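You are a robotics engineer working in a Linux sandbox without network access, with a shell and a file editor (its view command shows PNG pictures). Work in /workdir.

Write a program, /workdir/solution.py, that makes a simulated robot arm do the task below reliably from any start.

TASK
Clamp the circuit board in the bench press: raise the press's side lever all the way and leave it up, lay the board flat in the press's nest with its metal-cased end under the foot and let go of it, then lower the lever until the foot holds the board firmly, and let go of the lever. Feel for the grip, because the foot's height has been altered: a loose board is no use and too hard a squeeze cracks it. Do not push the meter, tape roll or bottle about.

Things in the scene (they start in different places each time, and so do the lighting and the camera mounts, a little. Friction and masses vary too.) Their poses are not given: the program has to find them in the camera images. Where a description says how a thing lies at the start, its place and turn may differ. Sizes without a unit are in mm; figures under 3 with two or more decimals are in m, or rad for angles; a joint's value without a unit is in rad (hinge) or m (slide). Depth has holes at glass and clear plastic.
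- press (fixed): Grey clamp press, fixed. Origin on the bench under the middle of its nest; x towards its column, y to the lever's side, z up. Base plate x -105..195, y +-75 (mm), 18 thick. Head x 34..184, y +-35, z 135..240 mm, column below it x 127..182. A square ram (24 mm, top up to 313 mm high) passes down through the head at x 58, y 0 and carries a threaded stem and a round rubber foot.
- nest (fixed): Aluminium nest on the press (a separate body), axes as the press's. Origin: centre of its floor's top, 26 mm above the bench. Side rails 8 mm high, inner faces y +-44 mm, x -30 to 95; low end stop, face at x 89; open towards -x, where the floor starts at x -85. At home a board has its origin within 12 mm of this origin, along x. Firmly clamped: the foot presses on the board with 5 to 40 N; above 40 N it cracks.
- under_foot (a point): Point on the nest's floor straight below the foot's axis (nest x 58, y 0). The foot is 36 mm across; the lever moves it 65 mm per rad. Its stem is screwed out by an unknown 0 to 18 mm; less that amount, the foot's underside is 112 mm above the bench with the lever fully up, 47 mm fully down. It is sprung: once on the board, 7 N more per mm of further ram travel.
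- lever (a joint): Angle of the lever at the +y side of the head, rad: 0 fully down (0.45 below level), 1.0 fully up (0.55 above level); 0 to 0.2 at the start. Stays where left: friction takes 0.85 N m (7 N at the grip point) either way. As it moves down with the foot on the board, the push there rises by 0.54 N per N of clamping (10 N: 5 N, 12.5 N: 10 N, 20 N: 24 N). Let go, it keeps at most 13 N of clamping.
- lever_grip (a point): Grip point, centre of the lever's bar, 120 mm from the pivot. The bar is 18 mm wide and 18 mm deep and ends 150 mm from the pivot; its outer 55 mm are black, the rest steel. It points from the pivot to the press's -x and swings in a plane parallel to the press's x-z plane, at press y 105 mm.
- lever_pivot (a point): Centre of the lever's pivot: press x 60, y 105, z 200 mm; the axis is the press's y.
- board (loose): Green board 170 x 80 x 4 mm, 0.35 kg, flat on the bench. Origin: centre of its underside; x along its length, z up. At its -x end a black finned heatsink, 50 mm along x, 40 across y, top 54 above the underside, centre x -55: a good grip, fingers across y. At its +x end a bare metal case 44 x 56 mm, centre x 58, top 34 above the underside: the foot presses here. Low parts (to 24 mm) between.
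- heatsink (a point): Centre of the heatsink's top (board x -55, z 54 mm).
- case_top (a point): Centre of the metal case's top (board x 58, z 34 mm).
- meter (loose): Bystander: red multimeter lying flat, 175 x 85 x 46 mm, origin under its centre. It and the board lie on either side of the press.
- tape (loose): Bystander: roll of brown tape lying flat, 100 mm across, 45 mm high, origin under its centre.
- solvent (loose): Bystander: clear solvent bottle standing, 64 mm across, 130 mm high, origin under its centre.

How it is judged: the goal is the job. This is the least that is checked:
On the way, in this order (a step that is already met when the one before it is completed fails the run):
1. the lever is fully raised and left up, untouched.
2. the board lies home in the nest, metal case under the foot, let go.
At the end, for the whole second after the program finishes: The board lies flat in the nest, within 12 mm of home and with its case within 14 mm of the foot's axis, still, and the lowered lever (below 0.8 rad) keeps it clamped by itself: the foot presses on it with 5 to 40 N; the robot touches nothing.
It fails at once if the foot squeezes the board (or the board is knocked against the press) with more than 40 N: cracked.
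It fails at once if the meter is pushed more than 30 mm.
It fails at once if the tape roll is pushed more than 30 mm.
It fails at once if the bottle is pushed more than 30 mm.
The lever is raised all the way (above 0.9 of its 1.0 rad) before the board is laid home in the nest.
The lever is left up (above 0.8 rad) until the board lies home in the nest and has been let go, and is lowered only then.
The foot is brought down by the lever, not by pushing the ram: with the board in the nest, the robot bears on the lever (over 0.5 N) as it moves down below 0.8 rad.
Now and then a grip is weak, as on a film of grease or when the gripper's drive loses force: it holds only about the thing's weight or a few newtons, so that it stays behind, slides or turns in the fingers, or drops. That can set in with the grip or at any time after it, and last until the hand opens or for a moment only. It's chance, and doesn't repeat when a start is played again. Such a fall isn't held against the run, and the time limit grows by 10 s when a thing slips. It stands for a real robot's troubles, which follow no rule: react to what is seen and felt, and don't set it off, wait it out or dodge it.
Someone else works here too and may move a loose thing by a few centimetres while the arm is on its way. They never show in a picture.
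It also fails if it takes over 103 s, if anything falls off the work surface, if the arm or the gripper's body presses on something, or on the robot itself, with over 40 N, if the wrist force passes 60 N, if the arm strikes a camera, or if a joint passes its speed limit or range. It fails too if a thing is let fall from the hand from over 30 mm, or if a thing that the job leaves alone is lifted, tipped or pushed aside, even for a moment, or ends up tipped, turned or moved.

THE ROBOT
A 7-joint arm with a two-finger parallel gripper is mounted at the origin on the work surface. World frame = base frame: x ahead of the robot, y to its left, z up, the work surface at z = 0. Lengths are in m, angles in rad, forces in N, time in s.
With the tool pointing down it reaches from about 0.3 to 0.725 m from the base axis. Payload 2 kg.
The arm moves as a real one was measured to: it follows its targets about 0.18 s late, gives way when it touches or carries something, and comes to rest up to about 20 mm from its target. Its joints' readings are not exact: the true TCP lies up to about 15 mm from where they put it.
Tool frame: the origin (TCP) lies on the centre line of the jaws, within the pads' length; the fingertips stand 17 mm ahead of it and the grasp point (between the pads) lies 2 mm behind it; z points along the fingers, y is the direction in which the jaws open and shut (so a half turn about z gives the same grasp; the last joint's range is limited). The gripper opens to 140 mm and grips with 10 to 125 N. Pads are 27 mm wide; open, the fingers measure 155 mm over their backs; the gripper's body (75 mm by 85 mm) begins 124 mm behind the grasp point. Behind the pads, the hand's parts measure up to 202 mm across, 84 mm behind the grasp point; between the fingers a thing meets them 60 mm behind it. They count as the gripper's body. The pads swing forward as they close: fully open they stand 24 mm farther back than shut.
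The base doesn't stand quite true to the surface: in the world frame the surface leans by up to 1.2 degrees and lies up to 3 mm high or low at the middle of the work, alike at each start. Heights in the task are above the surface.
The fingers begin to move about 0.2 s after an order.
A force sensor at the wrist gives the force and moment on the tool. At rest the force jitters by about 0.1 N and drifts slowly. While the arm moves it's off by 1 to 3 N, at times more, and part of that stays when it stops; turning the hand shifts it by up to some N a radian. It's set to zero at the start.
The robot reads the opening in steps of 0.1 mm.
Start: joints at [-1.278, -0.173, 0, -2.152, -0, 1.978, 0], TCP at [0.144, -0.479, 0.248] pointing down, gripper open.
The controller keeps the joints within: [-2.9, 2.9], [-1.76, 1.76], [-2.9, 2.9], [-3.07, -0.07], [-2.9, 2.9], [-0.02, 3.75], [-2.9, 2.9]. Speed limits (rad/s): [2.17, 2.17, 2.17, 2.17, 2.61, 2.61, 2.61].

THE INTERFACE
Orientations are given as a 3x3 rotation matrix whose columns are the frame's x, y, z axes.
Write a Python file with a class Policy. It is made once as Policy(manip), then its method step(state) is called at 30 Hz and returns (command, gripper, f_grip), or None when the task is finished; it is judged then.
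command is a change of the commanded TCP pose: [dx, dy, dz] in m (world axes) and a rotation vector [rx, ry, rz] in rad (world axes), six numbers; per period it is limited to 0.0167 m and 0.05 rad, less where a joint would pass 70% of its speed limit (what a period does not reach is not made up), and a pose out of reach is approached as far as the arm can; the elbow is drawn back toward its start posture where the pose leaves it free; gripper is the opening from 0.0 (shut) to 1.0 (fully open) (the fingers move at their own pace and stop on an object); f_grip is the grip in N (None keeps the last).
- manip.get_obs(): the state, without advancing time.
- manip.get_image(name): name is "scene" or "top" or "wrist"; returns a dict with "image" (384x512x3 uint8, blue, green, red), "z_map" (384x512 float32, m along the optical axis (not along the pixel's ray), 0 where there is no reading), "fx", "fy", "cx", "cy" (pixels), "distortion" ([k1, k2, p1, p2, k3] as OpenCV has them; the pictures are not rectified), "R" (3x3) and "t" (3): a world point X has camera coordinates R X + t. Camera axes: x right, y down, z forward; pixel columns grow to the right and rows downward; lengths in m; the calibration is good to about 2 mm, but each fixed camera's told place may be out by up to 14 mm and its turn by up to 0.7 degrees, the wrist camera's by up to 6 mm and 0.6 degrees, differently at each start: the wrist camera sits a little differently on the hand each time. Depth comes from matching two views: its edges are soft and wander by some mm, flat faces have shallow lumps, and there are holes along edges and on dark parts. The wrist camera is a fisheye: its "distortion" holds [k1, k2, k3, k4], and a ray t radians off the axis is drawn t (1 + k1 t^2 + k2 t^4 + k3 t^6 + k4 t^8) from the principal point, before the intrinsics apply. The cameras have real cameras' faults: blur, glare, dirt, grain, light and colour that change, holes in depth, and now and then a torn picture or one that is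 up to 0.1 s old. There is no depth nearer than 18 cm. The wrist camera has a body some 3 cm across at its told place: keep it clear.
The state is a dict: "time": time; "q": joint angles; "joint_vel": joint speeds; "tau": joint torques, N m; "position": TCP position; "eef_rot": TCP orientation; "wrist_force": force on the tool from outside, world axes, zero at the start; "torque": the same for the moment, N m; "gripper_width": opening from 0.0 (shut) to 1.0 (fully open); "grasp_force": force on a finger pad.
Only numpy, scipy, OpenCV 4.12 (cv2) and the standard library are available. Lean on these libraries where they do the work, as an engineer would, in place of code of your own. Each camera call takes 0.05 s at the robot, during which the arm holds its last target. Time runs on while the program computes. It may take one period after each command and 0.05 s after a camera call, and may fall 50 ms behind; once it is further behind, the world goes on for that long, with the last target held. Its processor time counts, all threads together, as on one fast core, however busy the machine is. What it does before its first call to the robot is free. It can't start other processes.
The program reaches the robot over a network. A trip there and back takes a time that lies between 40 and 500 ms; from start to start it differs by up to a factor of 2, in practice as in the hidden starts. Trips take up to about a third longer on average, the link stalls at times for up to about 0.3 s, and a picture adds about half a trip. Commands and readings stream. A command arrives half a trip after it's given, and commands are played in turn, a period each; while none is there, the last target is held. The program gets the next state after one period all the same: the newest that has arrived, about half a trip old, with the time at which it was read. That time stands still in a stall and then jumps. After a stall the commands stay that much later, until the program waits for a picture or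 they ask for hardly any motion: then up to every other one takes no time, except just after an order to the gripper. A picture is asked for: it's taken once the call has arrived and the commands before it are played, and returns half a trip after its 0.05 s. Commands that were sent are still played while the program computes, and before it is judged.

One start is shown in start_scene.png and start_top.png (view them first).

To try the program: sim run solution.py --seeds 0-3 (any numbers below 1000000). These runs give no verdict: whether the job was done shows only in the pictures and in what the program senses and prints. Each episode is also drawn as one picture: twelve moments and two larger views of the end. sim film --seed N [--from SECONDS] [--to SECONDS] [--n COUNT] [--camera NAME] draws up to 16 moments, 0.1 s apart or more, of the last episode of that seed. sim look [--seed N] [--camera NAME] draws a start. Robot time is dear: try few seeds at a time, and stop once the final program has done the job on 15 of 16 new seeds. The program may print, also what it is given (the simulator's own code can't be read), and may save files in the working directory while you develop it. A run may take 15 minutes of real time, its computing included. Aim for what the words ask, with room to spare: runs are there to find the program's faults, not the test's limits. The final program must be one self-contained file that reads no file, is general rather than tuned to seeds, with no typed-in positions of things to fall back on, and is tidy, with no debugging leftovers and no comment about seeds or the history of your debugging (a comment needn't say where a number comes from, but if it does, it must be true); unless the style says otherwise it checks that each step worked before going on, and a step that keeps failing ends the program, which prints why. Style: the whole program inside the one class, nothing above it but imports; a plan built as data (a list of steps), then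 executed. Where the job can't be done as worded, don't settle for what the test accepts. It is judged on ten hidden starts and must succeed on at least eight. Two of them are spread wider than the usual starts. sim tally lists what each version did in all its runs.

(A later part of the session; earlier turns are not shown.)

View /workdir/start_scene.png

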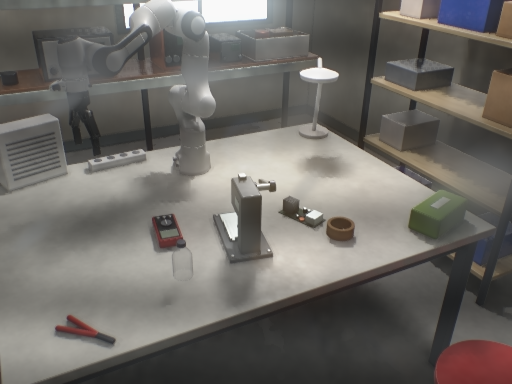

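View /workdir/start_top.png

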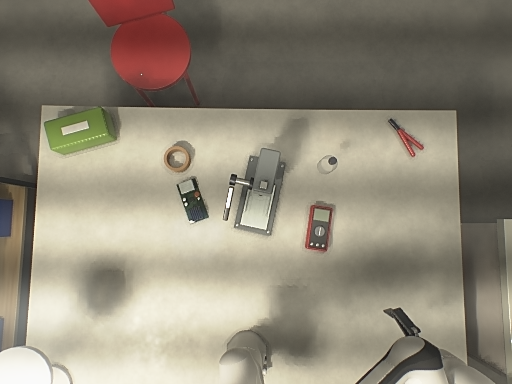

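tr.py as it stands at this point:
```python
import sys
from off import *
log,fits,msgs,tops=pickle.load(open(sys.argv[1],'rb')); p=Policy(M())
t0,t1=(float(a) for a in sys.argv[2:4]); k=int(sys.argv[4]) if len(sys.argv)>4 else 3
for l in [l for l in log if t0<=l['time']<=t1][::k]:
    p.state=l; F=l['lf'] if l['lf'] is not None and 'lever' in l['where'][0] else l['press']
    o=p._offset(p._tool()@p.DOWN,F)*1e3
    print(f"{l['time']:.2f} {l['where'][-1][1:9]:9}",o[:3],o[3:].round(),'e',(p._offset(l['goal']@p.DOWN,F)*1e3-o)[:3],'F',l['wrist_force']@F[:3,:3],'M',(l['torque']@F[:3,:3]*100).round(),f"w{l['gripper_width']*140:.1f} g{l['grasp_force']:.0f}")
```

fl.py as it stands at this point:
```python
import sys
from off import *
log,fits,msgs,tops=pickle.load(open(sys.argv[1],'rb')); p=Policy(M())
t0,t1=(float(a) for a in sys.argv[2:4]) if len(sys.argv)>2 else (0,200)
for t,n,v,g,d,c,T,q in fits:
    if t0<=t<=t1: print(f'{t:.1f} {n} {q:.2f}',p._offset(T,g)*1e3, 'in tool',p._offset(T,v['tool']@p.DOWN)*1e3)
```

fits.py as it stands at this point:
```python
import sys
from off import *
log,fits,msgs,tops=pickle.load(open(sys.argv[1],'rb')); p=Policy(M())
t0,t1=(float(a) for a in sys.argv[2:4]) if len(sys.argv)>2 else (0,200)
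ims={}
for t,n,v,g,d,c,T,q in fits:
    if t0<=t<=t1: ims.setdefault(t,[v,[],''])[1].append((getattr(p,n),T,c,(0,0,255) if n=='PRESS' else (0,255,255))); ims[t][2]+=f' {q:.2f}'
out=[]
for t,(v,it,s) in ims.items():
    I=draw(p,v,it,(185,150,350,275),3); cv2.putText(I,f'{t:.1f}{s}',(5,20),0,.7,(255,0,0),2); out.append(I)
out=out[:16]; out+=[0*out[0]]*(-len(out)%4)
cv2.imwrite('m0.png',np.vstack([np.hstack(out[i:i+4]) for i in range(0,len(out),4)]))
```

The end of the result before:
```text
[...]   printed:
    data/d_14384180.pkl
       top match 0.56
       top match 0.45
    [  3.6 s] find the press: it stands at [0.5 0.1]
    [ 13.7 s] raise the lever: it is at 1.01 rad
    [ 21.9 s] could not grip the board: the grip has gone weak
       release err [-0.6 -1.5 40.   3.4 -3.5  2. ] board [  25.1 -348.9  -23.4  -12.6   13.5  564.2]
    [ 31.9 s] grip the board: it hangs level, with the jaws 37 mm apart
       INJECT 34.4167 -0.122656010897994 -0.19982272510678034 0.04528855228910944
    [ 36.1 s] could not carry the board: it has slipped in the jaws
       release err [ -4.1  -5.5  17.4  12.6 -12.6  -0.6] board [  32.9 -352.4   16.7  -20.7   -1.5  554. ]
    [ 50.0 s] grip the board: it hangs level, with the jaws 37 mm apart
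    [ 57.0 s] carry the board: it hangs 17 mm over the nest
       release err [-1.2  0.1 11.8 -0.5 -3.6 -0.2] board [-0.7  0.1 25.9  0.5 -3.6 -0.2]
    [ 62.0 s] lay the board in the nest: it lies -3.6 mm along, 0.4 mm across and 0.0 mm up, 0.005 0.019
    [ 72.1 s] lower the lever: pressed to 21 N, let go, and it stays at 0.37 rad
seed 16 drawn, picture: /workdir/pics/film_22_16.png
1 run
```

```bash
cd /workdir; python3 tr.py data/d_14384180.pkl 20 27 5; python3 tr.py data/d_14384180.pkl 36 45 9; python3 fl.py data/d_14334994.pkl 28 40; python3 fl.py data/d_14289637.pkl 3 40; python3 fits.py data/d_14334994.pkl 28 50; cp m0.png m1.png;  python3 fits.py data/d_14289637.pkl 27 35; python3 -c "
import cv2,numpy as np
cv2.imwrite('m0.png',np.vstack([cv2.imread('m1.png'),cv2.imread('m0.png')]))"
```

View /workdir/m0.png

View /workdir/pics/film_21_15.png

```text
20.01 wait      [ -25.4 -378.    40.3] [ -8.  38. 555.] e [ 3.5  1.  -2.9] F [ 0.6  0.9 -0.4] M [ -8. -10.   0.] w81.2 g0
20.18 settle    [ -25.3 -377.6   37.6] [ -5.  37. 554.] e [ 3.4  0.6 -0.2] F [0.2 0.4 0. ] M [ -8. -10.   2.] w81.2 g0
20.62 jaws      [ -21.  -378.    37.8] [ -8.  23. 557.] e [-0.9  1.  -0.4] F [ 0.4  0.2 -0.1] M [-10. -10.   2.] w81.2 g0
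20.80 jaws      [ -20.8 -378.1   37.8] [ -8.  23. 558.] e [-1.1  1.  -0.4] F [0.4 0.1 0.2] M [-10.  -8.   0.] w81.2 g0
20.97 jaws      [ -20.4 -377.4   37.6] [ -7.  21. 558.] e [-1.5  0.4 -0.3] F [0.5 0.1 0.1] M [-10.  -7.   1.] w56.8 g0
21.12 jaws      [ -19.5 -377.2   38.3] [ -6.  18. 559.] e [-2.4  0.2 -1. ] F [ 0.2  0.3 -2.6] M [-20.   8.   1.] w37.1 g82
21.29 jaws      [ -19.5 -377.    38. ] [ -5.  16. 558.] e [-2.4  0.  -0.6] F [-0.7  0.9  3. ] M [-8. 15.  2.] w37.1 g82
21.47 jaws      [ -19.4 -377.    37.7] [ -3.  14. 557.] e [-2.5  0.  -0.4] F [-0.2  0.1  0.7] M [-32.  -2.   3.] w39.8 g7
21.62 jaws      [ -19.3 -376.9   37.6] [ -2.  13. 556.] e [-2.6 -0.1 -0.3] F [-0.1  0.   0.8] M [-35.  -1.   2.] w39.8 g7
22.01 feel_dow  [ -18.9 -376.7   37.4] [  0.  10. 556.] e [-2.9 -0.3 -2.2] F [-0.5  0.   0.7] M [-38.  -1.   0.] w39.8 g7
22.17 feel_dow  [ -18.9 -376.6   37.4] [  0.  10. 556.] e [-2.9 -0.4 -6.4] F [-0.4 -0.   0.7] M [-39.  -4.  -2.] w39.8 g7
22.33 feel_dow  [ -18.9 -376.5   36.8] [ -1.  10. 559.] e [ -3.   -0.5 -10. ] F [0.1 0.3 0.8] M [-31. -13.  -4.] w39.8 g7
22.50 feel_dow  [ -19.  -376.6   34.6] [ -6.   9. 564.] e [ -2.8  -0.5 -12. ] F [-0.  -0.4  0.7] M [-36. -22.  -4.] w39.9 g6
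22.68 feel_dow  [ -20.1 -376.9   30.5] [ -9.  11. 568.] e [ -1.8  -0.1 -11.9] F [ 0.3 -0.2  0.7] M [-40. -27.  -3.] w39.9 g6
22.82 feel_dow  [ -20.9 -377.3   26.5] [ -9.  13. 569.] e [ -1.    0.3 -12.2] F [0.7 0.1 0.5] M [-39. -27.  -4.] w39.8 g7
23.00 feel_dow  [ -21.2 -377.5   22.2] [ -8.  14. 570.] e [ -0.6   0.5 -12. ] F [ 0.3 -0.2  1.2] M [-40. -23.  -5.] w39.8 g7
23.17 feel_dow  [ -21.3 -377.5   18.1] [ -8.  15. 572.] e [ -0.6   0.5 -12.1] F [ 0.5 -0.2  1.2] M [-40. -25.  -4.] w39.8 g8
23.33 feel_dow  [ -20.8 -377.2   16.4] [-10.  15. 571.] e [ -1.    0.2 -14.5] F [0.1 0.2 4.5] M [-30.   4.   3.] w40.1 g5
23.50 feel_dow  [ -20.6 -377.1   16.3] [-11.  15. 570.] e [ -1.2   0.1 -18.6] F [-0.9  0.8  8.3] M [-7. 34.  8.] w39.8 g13
23.67 feel_dow  [ -20.5 -377.2   16.3] [-11.  14. 569.] e [ -1.4   0.2 -22.8] F [-0.4  0.8 10.3] M [-0. 47. 10.] w39.8 g14
23.84 feel_dow  [ -20.4 -377.2   16.2] [-11.  14. 567.] e [ -1.5   0.2 -26.9] F [-0.7  0.9 13.1] M [14. 69. 11.] w39.8 g14
24.01 feel_dow  [ -20.4 -377.2   16.1] [-12.  14. 566.] e [ -1.5   0.2 -31. ] F [-1.   1.2 15. ] M [23. 82. 11.] w39.8 g15
24.16 feel_dow  [ -20.3 -377.3   16.1] [-12.  14. 565.] e [ -1.6   0.3 -35.1] F [-1.6  1.3 17.1] M [32. 99. 13.] w39.8 g15
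24.32 feel_dow  [ -20.3 -377.3   16. ] [-12.  14. 564.] e [ -1.6   0.3 -39.2] F [-2.3  1.6 20.3] M [ 50. 127.  13.] w39.8 g16
24.50 jaws      [ -20.2 -377.3   15.9] [-13.  14. 564.] e [-1.7  0.3  0. ] F [-3.1  2.1 24.2] M [ 65. 156.  13.] w39.8 g18
24.68 jaws      [ -20.  -377.5   16.3] [-13.  13. 564.] e [-1.8  0.5 -0.3] F [0.9 0.2 6.1] M [5. 7. 5.] w39.8 g15
24.84 jaws      [ -21.1 -377.1   15.6] [-13.  15. 561.] e [-0.8  0.1  0.4] F [0.2 0.5 0.2] M [-9. -4.  1.] w68.4 g0
25.00 move      [ -21.9 -376.8   15. ] [-12.  16. 560.] e [ 0.  -0.2  4.8] F [0.  0.4 0.2] M [-9. -6. -0.] w81.2 g0
25.16 move      [ -22.  -376.8   14.9] [-11.  16. 560.] e [ 0.1 -0.2 18.1] F [0.  0.3 0.3] M [-10.  -6.   1.] w81.2 g0
25.34 move      [ -21.6 -376.7   15.4] [-11.  15. 559.] e [-0.2 -0.3 36. ] F [-0.3  0.1 -0.3] M [-10.  -1.  -0.] w81.2 g0
25.49 move      [ -20.  -377.3   21.9] [-12.  11. 559.] e [-1.8  0.3 48.3] F [-0.1  0.1 -1. ] M [-9. -3. -0.] w81.2 g0
25.67 move      [ -18.  -377.6   40.6] [-10.   9. 558.] e [-3.8  0.6 44.2] F [-0.2 -0.  -0.2] M [-10.  -5.  -1.] w81.2 g0
25.83 move      [ -16.7 -377.6   62.2] [ -9.   6. 557.] e [-5.2  0.6 28.5] F [-0.2  1.2  0.3] M [-9. -3. -2.] w81.2 g0
26.00 wait      [ -16.4 -377.2   78.9] [-10.   2. 557.] e [-5.5  0.2 11.8] F [ 0.6 -0.   0.8] M [-9. -4.  2.] w81.2 g0
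26.18 wait      [ -16.4 -376.9   86. ] [-11.  -0. 556.] e [-5.5 -0.1  4.7] F [0.2 0.5 0.4] M [-7. -1.  1.] w81.2 g0
26.33 move      [ -16.6 -376.8   86.2] [-10.  -0. 557.] e [-5.2 -0.2  4. ] F [ 0.4  0.5 -0.2] M [-8. -2.  2.] w81.2 g0
26.50 move      [ -16.7 -376.7   86.1] [-10.   0. 557.] e [-4.  -0.1 -6.6] F [ 0.3  0.5 -0.2] M [-9. -4.  1.] w81.2 g0
26.66 wait      [ -16.7 -376.7   86.1] [-10.   0. 557.] e [-3.8 -0.1 -8.6] F [0.4 0.6 0. ] M [-9. -5.  1.] w81.2 g0
26.84 wait      [ -17.9 -375.5   82.3] [ -5.   5. 558.] e [-2.6 -1.2 -4.8] F [0.8 0.5 0.5] M [-11.  -5.   3.] w81.2 g0
36.14 move      [-179.5   -4.2   89.2] [-6.  3. 18.] e [5.2 3.7 4.3] F [-0.2 -0.  -1.8] M [-11.   5.   0.] w35.5 g81
36.44 move      [-179.3   -4.3   89.5] [-3.  4. 15.] e [  4.9 -12.6   3.9] F [-0.2  0.3 -2.2] M [-3.  8.  2.] w35.5 g81
36.74 move      [-176.5  -15.2   90.5] [ 0.  7. 14.] e [  2.1 -36.6   2.7] F [-0.1  0.9 -3.1] M [ 4. 12. -1.] w35.5 g81
37.04 move      [-173.9  -47.9   89.8] [ 3. 13. 59.] e [ -0.6 -52.1   3.3] F [-0.6  1.2 -2. ] M [ 2. -5.  2.] w35.5 g81
37.35 move      [-172.8  -93.1   88.9] [  8.  19. 133.] e [ -1.8 -63.1   4. ] F [-0.3  0.8 -2.3] M [ 4. -7.  2.] w35.5 g81
37.64 move      [-175.7 -148.3   88.2] [  7.  22. 209.] e [  1.  -67.1   4.4] F [-0.5  0.4 -3.2] M [-15.   7.   2.] w35.5 g81
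37.95 move      [-184.2 -204.6   87.9] [ 11.  22. 288.] e [  9.4 -67.5   4.5] F [-0.5 -1.9 -3.5] M [-53.  14.  -0.] w35.5 g81
38.25 move      [-185.2 -233.5   88.2] [ 10.  23. 349.] e [ 10.3 -87.9   4.1] F [-0.4  0.6 -4.3] M [-2.  7.  2.] w35.5 g81
38.55 move      [-185.1 -288.8   89.2] [ 13.  17. 423.] e [ 10.2 -69.2   2.9] F [-0.2 -0.3 -3.4] M [-27.   8.   0.] w35.5 g81
38.85 move      [-184.2 -331.5   88.2] [ 14.  19. 486.] e [  9.2 -45.2   3.9] F [-0.7  0.8 -3.3] M [-28.   9.  -1.] w35.5 g81
39.15 move      [-183.9 -361.1   87.2] [ 10.  26. 529.] e [ 21.  -17.    4.8] F [-0.2 -0.1 -2.7] M [-30.   4.   2.] w35.5 g81
39.44 move      [-183.4 -372.5   86.2] [  8.  31. 543.] e [69.5 -5.6  5.8] F [-0.6  0.3 -3.4] M [-27.  15.   1.] w35.5 g81
39.74 move      [-156.4 -372.5   89.7] [ -2.  24. 559.] e [100.2  -5.5   2.3] F [-0.5  0.3 -3.9] M [-17.  17.   2.] w35.5 g81
39.90 move      [-127.6 -374.    91.1] [ -9.  16. 570.] e [106.4  -4.1   1. ] F [-0.5  0.3 -3.4] M [-14.  14.   2.] w35.5 g81
40.35 feel_dow  [ -43.2 -379.1   85.9] [-21.  11. 576.] e [23.4  1.1  0.3] F [ 1.   0.5 -3.2] M [-15.  -1.   1.] w35.5 g81
40.63 feel_dow  [ -23.7 -380.8   81.3] [-20.  14. 575.] e [ 3.9  2.7 -2.6] F [ 1.1  0.7 -3.4] M [-16.  -2.   1.] w35.5 g81
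40.95 feel_dow  [ -25.3 -379.7   75.3] [-12.  21. 563.] e [ 5.5  1.6 -4.2] F [ 0.5  0.3 -3.4] M [-18.   6.   2.] w35.5 g81
41.25 feel_dow  [ -26.8 -377.    69.5] [ -2.  26. 555.] e [ 7.1 -1.1 -5.8] F [-0.6  0.4 -3.3] M [-20.   5.  -0.] w35.5 g81
41.54 feel_dow  [ -26.8 -374.5   62.8] [  3.  29. 555.] e [ 7.  -3.5 -6.6] F [-0.4  0.5 -2.1] M [-13.   1.   3.] w35.5 g81
41.85 feel_dow  [ -19.4 -377.2   59.5] [-10.  13. 555.] e [ -0.4  -0.8 -10.8] F [-0.8  0.4 -0.6] M [ 2. -8.  5.] w35.5 g82
42.13 feel_dow  [ -15.1 -379.5   56.6] [-18.   2. 555.] e [ -4.7   1.4 -15.4] F [-0.8  0.7  2.4] M [ 18. -20.   9.] w35.5 g82
42.45 jaws      [ -13.1 -380.4   55.3] [-21.  -3. 554.] e [-6.7  2.3  0.1] F [-1.6  0.8  5.8] M [ 21. -10.  10.] w35.7 g76
42.74 jaws      [ -13.  -380.4   55.5] [-21.  -4. 554.] e [-6.8  2.3 -0.1] F [-0.9  0.4  2.7] M [ 10. -22.   6.] w35.7 g76
43.04 move      [ -12.8 -379.8   55.3] [-20.  -4. 552.] e [-7.   1.7  6.9] F [ 0.   0.1 -0. ] M [-8. -0. -1.] w81.2 g0
43.35 move      [ -12.8 -379.7   55.3] [-19.  -5. 551.] e [-7.   1.6 34.3] F [-0.1  0.3 -0.1] M [-7.  1. -1.] w81.2 g0
43.64 wait      [ -13.1 -379.3   64.9] [-14.  -1. 551.] e [-6.7  1.2 25.1] F [ 0.2  0.3 -0.1] M [-10.  -0.   1.] w81.2 g0
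43.94 move      [ -12.1 -379.2   85.9] [-15.  -7. 550.] e [-6.7  0.9  9.1] F [0.2 0.4 0.5] M [-8. -2.  1.] w81.2 g0
44.23 wait      [ -12.3 -378.9   86.2] [-14.  -7. 550.] e [-2.3 -0.5 30.7] F [0.2 0.5 0.1] M [-8. -1.  1.] w81.2 g0
44.53 wait      [  -9.4 -379.9   96.7] [-17. -12. 550.] e [-5.1  0.4 20.1] F [ 0.2  0.6 -0.4] M [-8.  0. -0.] w81.2 g0
32.1 BOARD 0.34 [  1.1   9.1  -4.8 101.6 -39.7  33.9] in tool [ 100.2   44.1 -140.   182.   -28.  -468.2]
32.1 BOARD 0.36 [-0.6  0.7 -0.1 -1.8 -0.3 32.5] in tool [ 100.    45.  -139.9  179.5  -30.8 -435.9]
32.5 BOARD 0.32 [  1.9  10.6  -6.   21.5 -83.3  -0. ] in tool [  98.7   45.5 -140.    92.7  -50.9 -501.9]
32.5 BOARD 0.30 [ 0.   1.2 -0.4  2.9 -8.2 -6.8] in tool [  99.3   46.5 -140.3   93.7  -59.4 -509.1]
32.9 BOARD 0.14 [ -0.  -14.5  -9.9   7.5   0.   28.3] in tool [ 111.1  -63.1 -151.4  414.3 -103.4  520.3]
32.9 BOARD 0.14 [ 0.  -2.8 -3.4 -4.5 -6.4  3.5] in tool [ 112.4  -63.9 -155.4  411.5 -111.5  522.1]
3.6 PRESS 0.82 [ -0.8  -1.4   0.4   0.1   0.1 -19.4] in tool [ -74.3  141.8 -231.4  -19.2  -18.  1065.1]
6.1 PRESS 0.81 [ 4.8  3.9  0.1  0.   0.1 -2.6] in tool [  68.3 -102.9 -222.1   -1.8  -21.7   14.6]
13.7 PRESS 0.93 [ 4.  -2.2  0.2  0.2  0.3 -5. ] in tool [  32.5 -109.  -317.8   -3.6   19.1  -12.1]
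17.8 BOARD 0.97 [  1.4   0.8  -2.4 -26.2   0.2  14.2] in tool [  62.6   12.6 -100.6  -12.8   13.4  -55.1]
17.8 BOARD 0.99 [ 0.  -0.  -0.1 -0.9  0.1 -0.8] in tool [  62.6   12.5 -100.6  -13.6   13.5  -55.9]
20.0 BOARD 0.90 [  0.4   0.   -0.4  -0.4  -0.3 -20.6] in tool [ 56.2  -2.  -35.5  18.   -9.4 -31.7]
20.0 BOARD 0.92 [ 0.1  0.1 -0.  -0.1 -0.1  3.6] in tool [ 56.3  -1.9 -35.5  17.9  -9.5 -28.1]
21.4 BOARD 0.90 [  0.3   1.2   1.1   2.5 -12.7  -1.8] in tool [ 54.7   1.2 -35.5   2.5 -12.7  -1.8]
28.2 PRESS 0.59 [-2.4  3.5  0.2  0.1  0.1  0.2] in tool [ 52.3   4.9 -80.7  -2.1   4.9  -0. ]
28.4 PRESS 0.59 [-2.4  3.5  0.2  0.1  0.1  0.2] in tool [ 52.4   5.1 -80.6  -2.2   4.9   0.3]
28.6 PRESS 0.72 [-6.7  3.5  0.4  0.1  0.2 -0.2] in tool [ 48.    5.  -80.4  -1.9   5.2  -0.3]
33.4 BOARD 0.75 [-1.  -2.2 -0.  -2.  -8.2 15.7] in tool [ 44.5   2.5 -87.2   5.5  12.2  17. ]
33.4 BOARD 0.74 [-1.2 -2.2 -0.3 -1.2 -7.8 15.5] in tool [ 44.4   2.5 -87.2   5.5  12.3  16.8]
33.4 BOARD 0.82 [-0.1 -0.2  0.1  1.7 -1.6 -2.4] in tool [ 44.4   2.3 -87.1   7.2  10.6  14.6]
33.4 BOARD 0.83 [-0.  -0.1  0.   0.8 -1.2 -2.8] in tool [ 44.4   2.4 -87.1   6.3  11.2  13.9]
33.8 PRESS 0.76 [-5.2 -2.5  0.1  0.1  0.1 -0.3] in tool [  42.9    2.6 -112.9    7.3   20.1    4.4]
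```

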